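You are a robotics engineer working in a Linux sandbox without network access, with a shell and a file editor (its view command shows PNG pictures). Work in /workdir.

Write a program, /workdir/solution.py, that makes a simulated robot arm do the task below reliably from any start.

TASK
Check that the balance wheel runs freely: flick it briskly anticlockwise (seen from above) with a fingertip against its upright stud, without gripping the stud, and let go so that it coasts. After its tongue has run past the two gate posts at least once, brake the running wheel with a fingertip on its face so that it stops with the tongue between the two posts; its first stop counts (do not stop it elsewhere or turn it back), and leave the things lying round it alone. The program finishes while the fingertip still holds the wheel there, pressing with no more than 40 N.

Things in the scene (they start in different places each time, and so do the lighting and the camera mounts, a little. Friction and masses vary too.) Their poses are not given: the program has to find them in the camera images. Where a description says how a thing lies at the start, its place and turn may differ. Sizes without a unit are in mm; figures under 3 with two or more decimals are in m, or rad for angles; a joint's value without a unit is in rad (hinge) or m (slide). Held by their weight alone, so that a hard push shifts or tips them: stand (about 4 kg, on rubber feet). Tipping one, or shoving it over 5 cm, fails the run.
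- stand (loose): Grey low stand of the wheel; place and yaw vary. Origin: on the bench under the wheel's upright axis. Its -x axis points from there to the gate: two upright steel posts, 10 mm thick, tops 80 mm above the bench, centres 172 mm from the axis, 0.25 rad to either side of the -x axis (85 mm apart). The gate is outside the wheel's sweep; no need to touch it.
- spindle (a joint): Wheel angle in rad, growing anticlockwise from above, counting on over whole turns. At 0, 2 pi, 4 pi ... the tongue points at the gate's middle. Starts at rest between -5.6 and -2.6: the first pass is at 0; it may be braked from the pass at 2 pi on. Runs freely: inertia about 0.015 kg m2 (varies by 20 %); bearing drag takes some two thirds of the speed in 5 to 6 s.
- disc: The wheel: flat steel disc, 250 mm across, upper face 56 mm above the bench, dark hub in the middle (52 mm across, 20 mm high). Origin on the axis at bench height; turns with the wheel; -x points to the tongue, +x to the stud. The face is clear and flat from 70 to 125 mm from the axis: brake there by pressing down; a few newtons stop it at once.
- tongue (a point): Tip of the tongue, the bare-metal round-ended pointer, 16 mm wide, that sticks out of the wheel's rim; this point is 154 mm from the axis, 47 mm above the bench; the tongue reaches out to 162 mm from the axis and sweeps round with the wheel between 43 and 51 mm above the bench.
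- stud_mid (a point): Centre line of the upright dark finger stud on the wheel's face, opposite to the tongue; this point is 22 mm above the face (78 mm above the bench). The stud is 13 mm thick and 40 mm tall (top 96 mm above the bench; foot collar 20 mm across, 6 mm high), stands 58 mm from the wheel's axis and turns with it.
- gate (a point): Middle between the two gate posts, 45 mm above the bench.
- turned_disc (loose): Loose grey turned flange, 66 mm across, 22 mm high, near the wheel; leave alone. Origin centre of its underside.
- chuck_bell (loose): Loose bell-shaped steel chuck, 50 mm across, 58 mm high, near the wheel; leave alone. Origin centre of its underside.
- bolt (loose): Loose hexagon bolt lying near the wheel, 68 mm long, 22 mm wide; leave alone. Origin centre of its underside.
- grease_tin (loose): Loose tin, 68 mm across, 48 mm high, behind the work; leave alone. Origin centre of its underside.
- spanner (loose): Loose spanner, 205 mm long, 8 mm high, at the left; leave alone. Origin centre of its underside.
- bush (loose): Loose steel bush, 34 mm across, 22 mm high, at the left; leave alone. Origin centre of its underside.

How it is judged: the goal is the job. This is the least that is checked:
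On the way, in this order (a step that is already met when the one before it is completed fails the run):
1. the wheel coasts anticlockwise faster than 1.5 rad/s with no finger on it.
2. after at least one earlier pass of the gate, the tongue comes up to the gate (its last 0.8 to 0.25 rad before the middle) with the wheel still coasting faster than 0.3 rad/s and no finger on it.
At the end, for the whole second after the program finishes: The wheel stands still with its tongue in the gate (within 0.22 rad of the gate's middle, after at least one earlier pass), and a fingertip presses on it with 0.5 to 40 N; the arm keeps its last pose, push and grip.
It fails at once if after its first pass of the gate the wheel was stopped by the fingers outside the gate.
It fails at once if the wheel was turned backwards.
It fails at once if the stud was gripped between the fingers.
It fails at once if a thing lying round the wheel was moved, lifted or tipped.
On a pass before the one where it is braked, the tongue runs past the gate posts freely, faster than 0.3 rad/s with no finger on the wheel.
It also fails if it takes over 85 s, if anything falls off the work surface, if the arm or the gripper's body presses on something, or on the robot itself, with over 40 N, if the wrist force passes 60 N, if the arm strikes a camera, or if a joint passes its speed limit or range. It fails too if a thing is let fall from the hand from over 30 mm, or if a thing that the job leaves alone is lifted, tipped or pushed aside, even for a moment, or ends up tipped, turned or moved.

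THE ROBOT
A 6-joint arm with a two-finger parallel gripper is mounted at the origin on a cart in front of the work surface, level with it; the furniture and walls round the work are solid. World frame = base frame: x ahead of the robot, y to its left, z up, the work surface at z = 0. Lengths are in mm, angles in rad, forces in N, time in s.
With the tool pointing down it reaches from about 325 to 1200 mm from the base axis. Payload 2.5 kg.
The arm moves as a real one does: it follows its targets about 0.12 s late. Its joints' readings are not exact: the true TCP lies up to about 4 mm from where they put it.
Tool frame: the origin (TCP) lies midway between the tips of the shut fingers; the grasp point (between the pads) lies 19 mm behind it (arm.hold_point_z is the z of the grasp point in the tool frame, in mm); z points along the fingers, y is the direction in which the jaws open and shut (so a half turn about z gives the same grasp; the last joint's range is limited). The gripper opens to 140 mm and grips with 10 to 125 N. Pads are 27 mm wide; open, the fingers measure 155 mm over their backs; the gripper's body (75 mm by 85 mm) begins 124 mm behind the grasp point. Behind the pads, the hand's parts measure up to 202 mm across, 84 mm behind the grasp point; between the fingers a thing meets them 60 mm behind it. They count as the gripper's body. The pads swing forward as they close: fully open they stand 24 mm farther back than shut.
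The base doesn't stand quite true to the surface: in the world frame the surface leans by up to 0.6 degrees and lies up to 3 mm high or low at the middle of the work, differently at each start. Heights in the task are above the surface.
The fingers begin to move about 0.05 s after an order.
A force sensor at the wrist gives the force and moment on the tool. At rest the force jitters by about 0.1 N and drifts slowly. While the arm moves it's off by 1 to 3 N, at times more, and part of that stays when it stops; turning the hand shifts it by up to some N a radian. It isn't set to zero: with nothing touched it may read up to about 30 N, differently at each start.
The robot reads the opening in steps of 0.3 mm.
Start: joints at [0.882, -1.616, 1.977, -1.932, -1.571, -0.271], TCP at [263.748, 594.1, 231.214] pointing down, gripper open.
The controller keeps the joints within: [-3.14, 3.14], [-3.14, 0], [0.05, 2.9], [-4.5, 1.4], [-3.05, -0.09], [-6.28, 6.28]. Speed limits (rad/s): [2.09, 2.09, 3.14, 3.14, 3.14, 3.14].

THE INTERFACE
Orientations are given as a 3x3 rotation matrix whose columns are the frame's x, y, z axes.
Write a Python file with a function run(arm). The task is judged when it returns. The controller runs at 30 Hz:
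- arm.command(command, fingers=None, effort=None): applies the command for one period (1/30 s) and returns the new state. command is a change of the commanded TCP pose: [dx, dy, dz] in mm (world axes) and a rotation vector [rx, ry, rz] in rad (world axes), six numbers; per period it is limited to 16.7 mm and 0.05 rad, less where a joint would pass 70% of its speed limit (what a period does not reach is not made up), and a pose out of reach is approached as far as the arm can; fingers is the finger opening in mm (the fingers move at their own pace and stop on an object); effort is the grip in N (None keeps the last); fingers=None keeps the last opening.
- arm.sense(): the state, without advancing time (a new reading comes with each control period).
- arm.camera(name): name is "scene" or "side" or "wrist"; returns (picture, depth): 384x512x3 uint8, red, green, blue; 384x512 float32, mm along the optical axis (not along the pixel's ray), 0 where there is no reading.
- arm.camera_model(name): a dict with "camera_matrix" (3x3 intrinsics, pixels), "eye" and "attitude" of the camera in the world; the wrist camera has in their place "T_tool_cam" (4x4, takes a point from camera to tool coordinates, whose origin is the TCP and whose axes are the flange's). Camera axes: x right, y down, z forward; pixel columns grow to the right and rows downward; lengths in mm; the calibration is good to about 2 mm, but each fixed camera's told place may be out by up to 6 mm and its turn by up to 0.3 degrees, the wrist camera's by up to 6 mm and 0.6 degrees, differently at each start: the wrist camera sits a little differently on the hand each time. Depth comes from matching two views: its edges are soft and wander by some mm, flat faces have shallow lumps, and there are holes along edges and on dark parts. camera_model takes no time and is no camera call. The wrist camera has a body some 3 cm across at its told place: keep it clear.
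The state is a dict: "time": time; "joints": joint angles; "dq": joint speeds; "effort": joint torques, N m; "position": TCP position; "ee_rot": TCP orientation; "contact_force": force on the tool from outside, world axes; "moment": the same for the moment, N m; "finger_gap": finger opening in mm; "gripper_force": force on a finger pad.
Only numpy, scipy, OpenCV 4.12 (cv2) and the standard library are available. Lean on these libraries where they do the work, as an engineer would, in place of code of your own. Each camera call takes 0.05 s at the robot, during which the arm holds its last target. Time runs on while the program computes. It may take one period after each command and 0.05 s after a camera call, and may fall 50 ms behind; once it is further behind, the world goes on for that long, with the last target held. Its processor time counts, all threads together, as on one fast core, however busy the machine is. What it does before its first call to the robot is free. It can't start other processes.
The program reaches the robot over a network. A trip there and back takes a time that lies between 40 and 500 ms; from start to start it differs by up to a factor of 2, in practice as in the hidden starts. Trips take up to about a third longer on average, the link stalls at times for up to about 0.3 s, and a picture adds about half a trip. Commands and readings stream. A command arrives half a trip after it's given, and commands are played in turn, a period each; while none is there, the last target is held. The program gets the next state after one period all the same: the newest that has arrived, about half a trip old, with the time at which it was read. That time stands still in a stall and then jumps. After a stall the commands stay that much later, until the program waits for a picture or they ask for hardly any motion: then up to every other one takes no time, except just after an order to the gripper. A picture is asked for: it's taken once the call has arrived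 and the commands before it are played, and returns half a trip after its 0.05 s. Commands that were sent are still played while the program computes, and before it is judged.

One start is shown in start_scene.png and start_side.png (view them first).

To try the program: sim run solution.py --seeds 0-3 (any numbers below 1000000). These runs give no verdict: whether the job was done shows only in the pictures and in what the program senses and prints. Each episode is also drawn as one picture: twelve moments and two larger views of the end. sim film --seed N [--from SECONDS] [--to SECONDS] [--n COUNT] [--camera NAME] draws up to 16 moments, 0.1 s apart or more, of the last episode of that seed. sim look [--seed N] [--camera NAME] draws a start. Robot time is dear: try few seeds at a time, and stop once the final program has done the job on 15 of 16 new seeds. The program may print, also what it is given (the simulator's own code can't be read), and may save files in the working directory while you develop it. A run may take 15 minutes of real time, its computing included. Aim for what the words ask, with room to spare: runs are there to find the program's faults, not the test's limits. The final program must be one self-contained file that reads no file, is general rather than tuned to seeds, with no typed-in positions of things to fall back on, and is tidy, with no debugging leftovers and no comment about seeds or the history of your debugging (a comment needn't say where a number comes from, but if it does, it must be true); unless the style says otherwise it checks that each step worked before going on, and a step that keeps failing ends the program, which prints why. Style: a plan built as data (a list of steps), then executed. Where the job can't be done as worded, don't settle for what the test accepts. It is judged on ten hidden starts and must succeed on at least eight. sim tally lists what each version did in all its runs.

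View /workdir/start_scene.png

View /workdir/start_side.png

```bash
cd /workdir; ls -la; sim --help; sim run --help; sim film --help; sim look --help; nproc; python3 -c "import matplotlib; print('mpl')"
```

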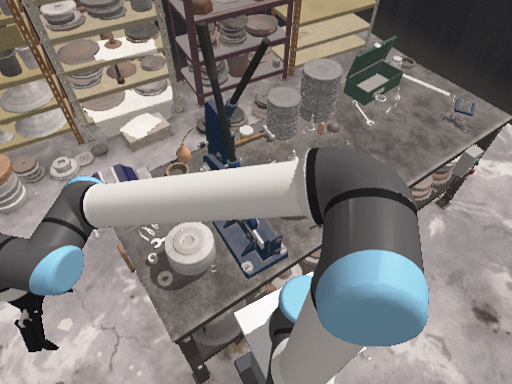

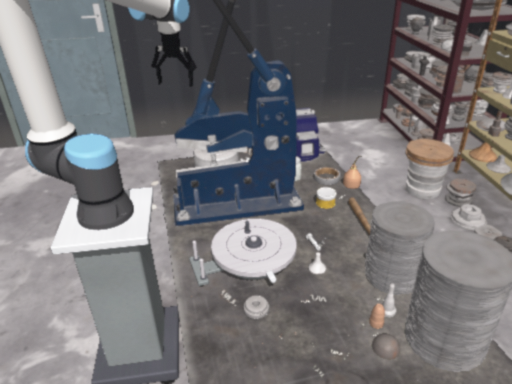

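```text
total 592
drwxr-xr-x  3 agent agent   4096 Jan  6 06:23 .
drwxr-xr-x 23 root  root    4096 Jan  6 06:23 ..
drwxr-xr-x  2 agent agent   4096 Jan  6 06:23 pics
-rw-r--r--  1 agent agent 335626 Jan  1  1970 start_scene.png
-rw-r--r--  1 agent agent 254300 Jan  1  1970 start_side.png
usage: sim [-h] {run,look,film,tally} ...

positional arguments:
  {run,look,film,tally}

options:
  -h, --help            show this help message and exit
usage: sim run [-h] [--seeds SEEDS] [--film] program

positional arguments:
  program

options:
  -h, --help     show this help message and exit
  --seeds SEEDS
  --film
usage: sim film [-h] [--seed SEED] [--from START] [--to STOP] [--n N]
                [--camera CAMERA]

options:
  -h, --help       show this help message and exit
  --seed SEED
  --from START
  --to STOP
  --n N
  --camera CAMERA
usage: sim look [-h] [--seed SEED] [--camera CAMERA]

options:
  -h, --help       show this help message and exit
  --seed SEED
  --camera CAMERA
4
Traceback (most recent call last):
  File "<string>", line 1, in <module>
    import matplotlib; print('mpl')
    ^^^^^^^^^^^^^^^^^
ModuleNotFoundError: No module named 'matplotlib'
```

```bash
cd /workdir; mkdir -p dev; cat > dev/cap.py <<'E'
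import numpy as np, pickle, time
def run(arm):
    s=arm.sense(); print(s)
    print([a for a in dir(arm) if not a.startswith('_')], arm.hold_point_z)
    d={'s':s}
    for n in ('scene','side','wrist'):
        d[n]=arm.camera(n)+(arm.camera_model(n),)
        print(n,arm.camera_model(n),arm.sense()['time'])
    for i in range(12):
        print(round(arm.command([0]*6)['time'],3),end=' ')
    pickle.dump(d,open('/workdir/dev/cap_%d.pkl'%int(time.time()*1000),'wb'))
E
sim run dev/cap.py --seeds 0-2; ls dev pics
```

```text
seed 0: ran (2.32 s)
  peaks (forces smoothed over 0.04 s; joint_speed as a share of its limit): {'wrist_N': 0.03, 'joint_speed': 0.0}
  printed:
    {'time': 0.0, 'joints': array([ 0.8819975 , -1.61630113,  1.97740501, -1.93189894, -1.5707998 ,
           -0.27100695]), 'dq': array([ 1.93915290e-04, -3.50798079e-04, -1.58172229e-03, -4.63162227e-04,
           -1.31423079e-03,  8.18174876e-05]), 'effort': array([-1.16082475e-02, -4.03170651e+01, -4.45670106e+01, -4.24673162e+00,
           -1.07458545e-02,  2.65861851e-03]), 'position': array([263.747253  , 594.0971405 , 231.21091722]), 'ee_rot': array([[ 4.05743252e-01,  9.13987097e-01,  1.87953961e-06],
           [ 9.13987097e-01, -4.05743252e-01, -3.18648589e-06],
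           [-2.14979647e-06,  3.01077010e-06, -1.00000000e+00]]), 'contact_force': array([  4.79723553,   9.14279239, -15.30923332]), 'moment': array([ 0.21944556, -0.27967455, -0.0973111 ]), 'gripper_force': 0.0, 'finger_gap': 139.946}
    ['IKError', 'camera', 'camera_model', 'command', 'hold_point_z', 'sense'] -18.8
    scene {'camera_matrix': array([[353.17303001,   0.        , 251.65242506],
           [  0.        , 353.17303001, 185.92164877],
           [  0.        ,   0.        ,   1.        ]]), 'eye': array([-250.88752467,  286.87487588, 1170.13951953]), 'attitude': array([[-0.50317685, -0.67343832,  0.54156614],
           [-0.86386674,  0.40893542, -0.29411915],
           [-0.02339447, -0.61583492, -0.78752781]])} 0.15
    side {'camera_matrix': array([[438.18589983,   0.        , 258.72855273],
           [  0.        , 438.18589983, 194.33132408],
           [  0.        ,   0.        ,   1.        ]]), 'eye': array([  335.3882686 , -1340.80373076,   835.9522563 ]), 'attitude': array([[ 0.98690499, -0.10138879,  0.1254546 ],
           [-0.15988232, -0.51188374,  0.84404543],
           [-0.02135857, -0.85305062, -0.52139089]])} 0.3333
    wrist {'camera_matrix': array([[280.62467224,   0.        , 254.07792495],
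           [  0.        , 280.62467224, 195.08472976],
           [  0.        ,   0.        ,   1.        ]]), 'T_tool_cam': array([[-5.03068864e-04, -9.70953802e-01, -2.39266508e-01,
             7.85230843e+01],
           [ 9.99999858e-01, -5.31160536e-04,  5.29265453e-05,
            -7.94153642e+00],
           [-1.78478157e-04, -2.39266447e-01,  9.70953931e-01,
            -2.23386158e+02],
           [ 0.00000000e+00,  0.00000000e+00,  0.00000000e+00,
             1.00000000e+00]])} 0.525
    0.558 0.592 0.617 0.658 0.692 0.717 0.758 0.792 0.825 0.85 0.892 0.925 
seed 1: ran (2.14 s)
  peaks (forces smoothed over 0.04 s; joint_speed as a share of its limit): {'wrist_N': 0.03, 'joint_speed': 0.0}
  printed:
    {'time': 0.0, 'joints': array([ 0.88200062, -1.61629831,  1.97740048, -1.93190227, -1.57079895,
           -0.27099814]), 'dq': array([-3.60486733e-04,  6.52032014e-05, -9.03802673e-04, -2.94812665e-04,
            1.05641731e-03,  1.09930503e-03]), 'effort': array([-4.42145878e-01, -3.95324955e+01, -4.47394211e+01, -4.26912921e+00,
           -9.27791583e-03,  5.97677482e-03]), 'position': array([263.74763384, 594.10115896, 231.21250983]), 'ee_rot': array([[ 4.05748449e-01,  9.13984790e-01,  4.41773270e-06],
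           [ 9.13984790e-01, -4.05748449e-01,  1.23767575e-06],
           [ 2.92370500e-06,  3.53555548e-06, -1.00000000e+00]]), 'contact_force': array([ 1.34010344, -8.77134316, -3.94918361]), 'moment': array([-0.08670838,  0.04168872, -0.10838988]), 'gripper_force': 0.0, 'finger_gap': 139.946}
    ['IKError', 'camera', 'camera_model', 'command', 'hold_point_z', 'sense'] -18.8
    scene {'camera_matrix': array([[353.17303001,   0.        , 251.65242506],
           [  0.        , 353.17303001, 185.92164877],
           [  0.        ,   0.        ,   1.        ]]), 'eye': array([-225.22410001,  312.4071532 , 1173.68349731]), 'attitude': array([[-4.62796308e-01, -6.95800100e-01,  5.49255677e-01],
           [-8.86464550e-01,  3.63551085e-01, -2.86375993e-01],
           [-4.22052941e-04, -6.19429439e-01, -7.85052222e-01]])} 0.1083
    side {'camera_matrix': array([[438.18589983,   0.        , 258.72855273],
           [  0.        , 438.18589983, 194.33132408],
           [  0.        ,   0.        ,   1.        ]]), 'eye': array([  359.98701345, -1330.6662432 ,   865.23924858]), 'attitude': array([[ 0.98952382, -0.09388422,  0.10967385],
           [-0.14327041, -0.54502429,  0.82608844],
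           [-0.01778176, -0.83314721, -0.55276535]])} 0.25
    wrist {'camera_matrix': array([[280.62467224,   0.        , 254.07792495],
           [  0.        , 280.62467224, 195.08472976],
           [  0.        ,   0.        ,   1.        ]]), 'T_tool_cam': array([[-5.03068864e-04, -9.70953802e-01, -2.39266508e-01,
             7.85233065e+01],
           [ 9.99999858e-01, -5.31160536e-04,  5.29265453e-05,
            -7.94431811e+00],
           [-1.78478157e-04, -2.39266447e-01,  9.70953931e-01,
            -2.23392785e+02],
           [ 0.00000000e+00,  0.00000000e+00,  0.00000000e+00,
             1.00000000e+00]])} 0.3833
    0.417 0.45 0.483 0.517 0.55 0.583 0.617 0.65 0.683 0.717 0.75 0.775 
seed 2: ran (2.13 s)
  peaks (forces smoothed over 0.04 s; joint_speed as a share of its limit): {'wrist_N': 0.03, 'joint_speed': 0.0}
  printed:
    {'time': 0.0, 'joints': array([ 0.88200494, -1.61629819,  1.97740245, -1.93189948, -1.57080244,
           -0.27099597]), 'dq': array([-0.00039337, -0.00053412,  0.00087869,  0.00035375,  0.00040241,
           -0.00078541]), 'effort': array([ 9.15056780e-02, -4.05123683e+01, -4.45258070e+01, -4.24144876e+00,
           -9.03940971e-03, -4.78297073e-03]), 'position': array([263.74469992, 594.09987546, 231.21081277]), 'ee_rot': array([[ 4.05746489e-01,  9.13985660e-01,  4.01388930e-06],
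           [ 9.13985660e-01, -4.05746489e-01, -4.74016073e-06],
           [-2.70381744e-06,  5.59194083e-06, -1.00000000e+00]]), 'contact_force': array([ -0.35936973,  -3.29700039, -13.1526744 ]), 'moment': array([ 0.12536781,  0.17406696, -0.04575258]), 'gripper_force': 0.0, 'finger_gap': 139.946}
    ['IKError', 'camera', 'camera_model', 'command', 'hold_point_z', 'sense'] -18.8
    scene {'camera_matrix': array([[353.17303001,   0.        , 251.65242506],
           [  0.        , 353.17303001, 185.92164877],
           [  0.        ,   0.        ,   1.        ]]), 'eye': array([-257.82312849,  284.93522921, 1174.48331664]), 'attitude': array([[-0.47062516, -0.69037106,  0.54945405],
           [-0.88229895,  0.37371137, -0.28616145],
           [-0.00777964, -0.61945751, -0.78499164]])} 0.1083
    side {'camera_matrix': array([[438.18589983,   0.        , 258.72855273],
           [  0.        , 438.18589983, 194.33132408],
           [  0.        ,   0.        ,   1.        ]]), 'eye': array([  356.4028165, -1342.1149137,   848.9367462]), 'attitude': array([[ 0.98851427, -0.08914476,  0.12203584],
           [-0.15050361, -0.50738108,  0.84847693],
           [-0.01371859, -0.85709839, -0.51497005]])} 0.2333
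    wrist {'camera_matrix': array([[280.62467224,   0.        , 254.07792495],
           [  0.        , 280.62467224, 195.08472976],
           [  0.        ,   0.        ,   1.        ]]), 'T_tool_cam': array([[-5.03068864e-04, -9.70953802e-01, -2.39266508e-01,
             7.85127552e+01],
           [ 9.99999858e-01, -5.31160536e-04,  5.29265453e-05,
            -7.93651928e+00],
           [-1.78478157e-04, -2.39266447e-01,  9.70953931e-01,
            -2.23405512e+02],
           [ 0.00000000e+00,  0.00000000e+00,  0.00000000e+00,
             1.00000000e+00]])} 0.3667
    0.4 0.433 0.467 0.5 0.533 0.567 0.6 0.633 0.667 0.7 0.733 0.767 
seed 0 drawn, picture: /workdir/pics/film_3_0.png
seed 1 drawn, picture: /workdir/pics/film_3_1.png
seed 2 drawn, picture: /workdir/pics/film_3_2.png
3 run
dev:
cap.py
cap_1799216642298.pkl
cap_1799216642425.pkl
cap_1799216643190.pkl

pics:
film_3_0.png
film_3_1.png
film_3_2.png
```

```bash
cd /workdir; cat > dev/v.py <<'E'
import pickle,glob,numpy as np,cv2
def cloud(dep,K,R,t):
    v,u=np.mgrid[:384,:512]
    p=np.stack([(u-K[0,2])/K[0,0]*dep,(v-K[1,2])/K[1,1]*dep,dep],-1)
    return p@R.T+t
rows=[];tops=[]
for f in sorted(glob.glob('dev/cap_*.pkl')):
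    d=pickle.load(open(f,'rb'))
    im,dep,m=d['side']
    P=cloud(dep,m['camera_matrix'],m['attitude'],m['eye'])
    z=cv2.applyColorMap(np.clip((P[...,2]+20)*2,0,255).astype(np.uint8),cv2.COLORMAP_JET); z[dep==0]=0
    c=lambda a:cv2.resize(a[170:350,160:360],None,fx=3,fy=3,interpolation=cv2.INTER_CUBIC)
    rows.append(np.vstack([c(im[...,::-1]),c(z)]))
    H=np.full((400,300),-50.)
    for n in('side','scene'):
        im,dep,m=d[n]
        P=cloud(dep,m['camera_matrix'],m['attitude'],m['eye'])[dep>0]
        i=((P[:,1]+1000)/5).astype(int);j=((P[:,0]+100)/5).astype(int)
        k=(i>=0)&(i<400)&(j>=0)&(j<300)
        np.maximum.at(H,(399-i[k],j[k]),P[k,2])
    t=cv2.resize(cv2.applyColorMap(np.clip((H+50)/4,0,255).astype(np.uint8),cv2.COLORMAP_TURBO),None,fx=2,fy=2,interpolation=0)
    for x in range(0,1400,200): cv2.putText(t,str(x),(int((x+100)/2.5),790),0,.4,(255,255,255)); t[::4,int((x+100)/2.5)]=255
    for y in range(-800,1000,200): cv2.putText(t,str(y),(0,int(800-(y+1000)/2.5)),0,.4,(255,255,255)); t[int(800-(y+1000)/2.5),::4]=255
    tops.append(t)
cv2.imwrite('dev/a.png',np.hstack(rows));cv2.imwrite('dev/b.png',np.hstack(tops))
E
python3 dev/v.py
```

View /workdir/dev/a.png

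View /workdir/dev/b.png

View /workdir/pics/film_3_0.png

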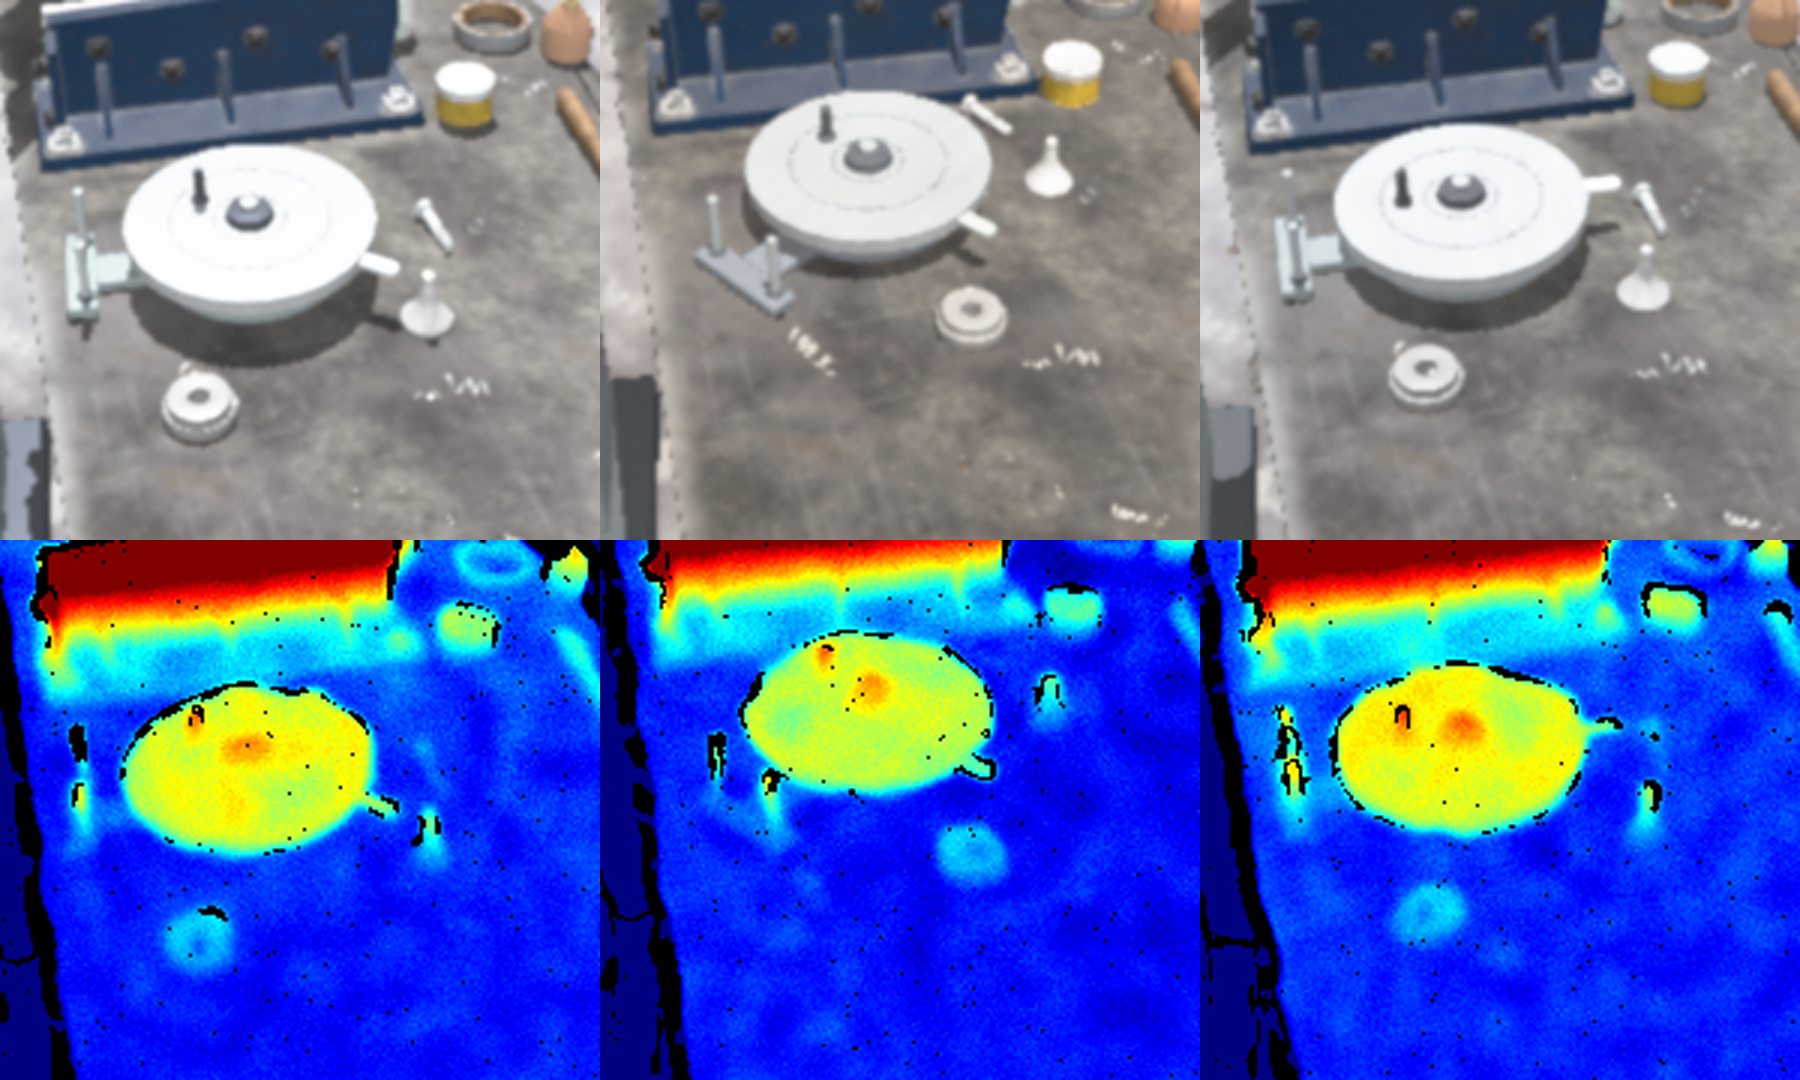

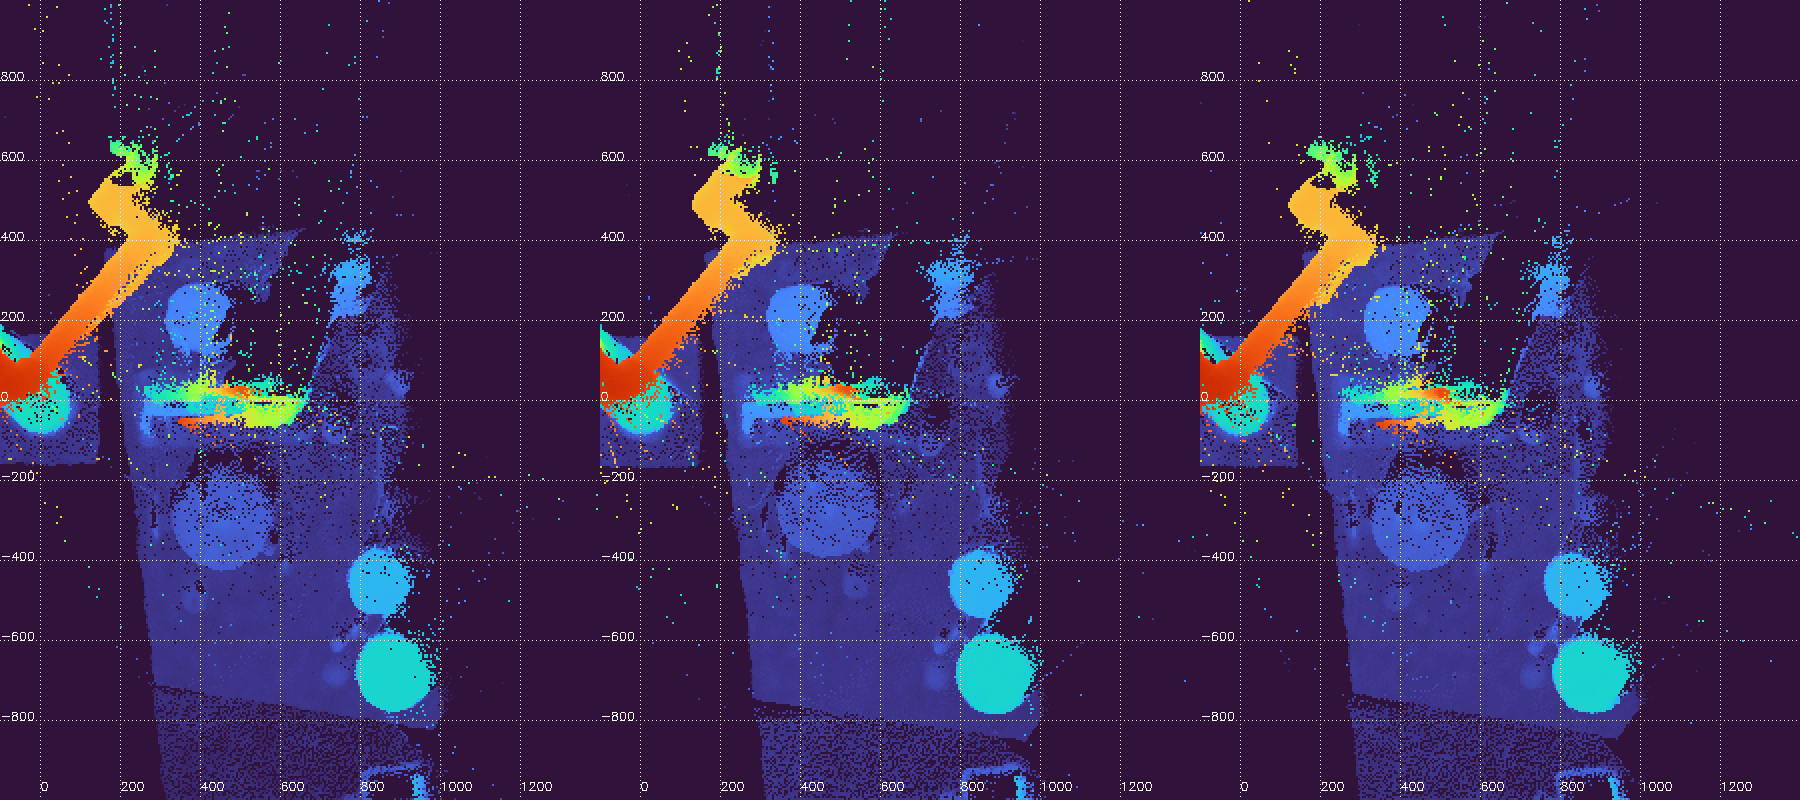

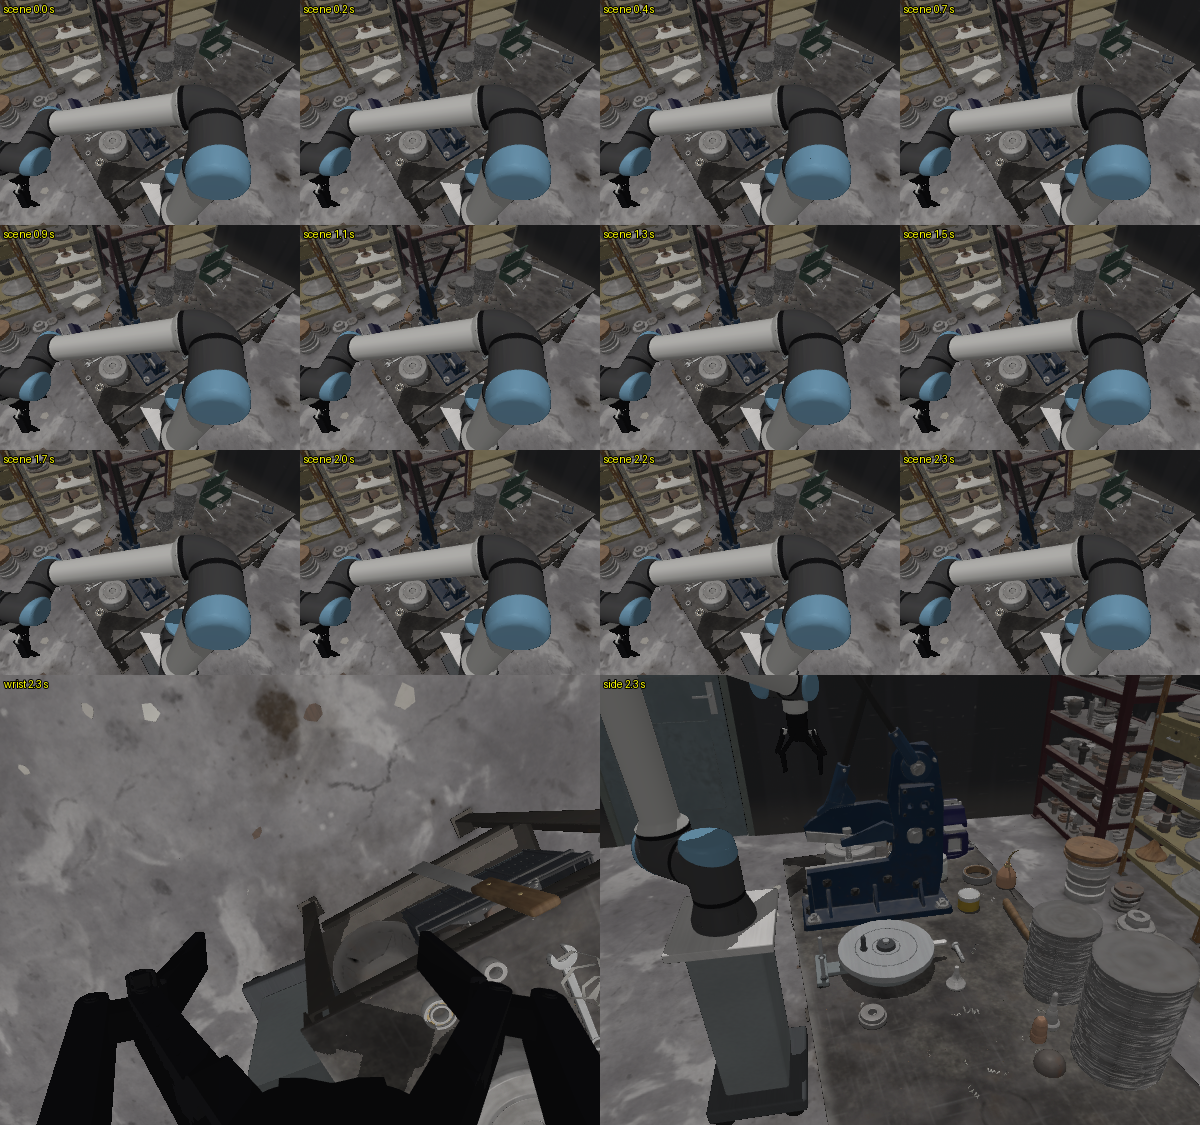

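```bash
cd /workdir; cat > dev/v2.py <<'E'
import pickle,glob,numpy as np,cv2
def cloud(dep,K,R,t):
    v,u=np.mgrid[:384,:512]
    p=np.stack([(u-K[0,2])/K[0,0]*dep,(v-K[1,2])/K[1,1]*dep,dep],-1)
    return p@R.T+t
tops=[]
for f in sorted(glob.glob('dev/cap_*.pkl')):
    d=pickle.load(open(f,'rb'))
    t=np.zeros((600,600,3),np.uint8)
    for n,c in(('side',(0,255,0)),('scene',(0,128,255))):
        im,dep,m=d[n]
        P=cloud(dep,m['camera_matrix'],m['attitude'],m['eye'])[dep>0]
        P=P[(P[:,1]>-130)&(P[:,1]<110)]
        i=((1150-P[:,2])/2).astype(int);j=((P[:,0]+200)/2).astype(int)
        k=(i>=0)&(i<600)&(j>=0)&(j<600)
        t[i[k],j[k]]=c
    t=cv2.dilate(t,np.ones((2,2)))
    for x in range(-100,1000,100): cv2.putText(t,str(x),((x+200)//2,595),0,.4,(255,255,255)); t[::4,(x+200)//2]=155
    for z in range(0,1100,100): cv2.putText(t,str(z),(0,(1150-z)//2),0,.4,(255,255,255)); t[(1150-z)//2,::4]=155
    tops.append(t)
im=d['scene'][0][...,::-1]
cv2.imwrite('dev/a.png',np.vstack([np.hstack(tops),cv2.resize(im[:200,100:400],(1800,1200),interpolation=cv2.INTER_CUBIC)[:900]]))
E
python3 dev/v2.py
```

View /workdir/dev/a.png

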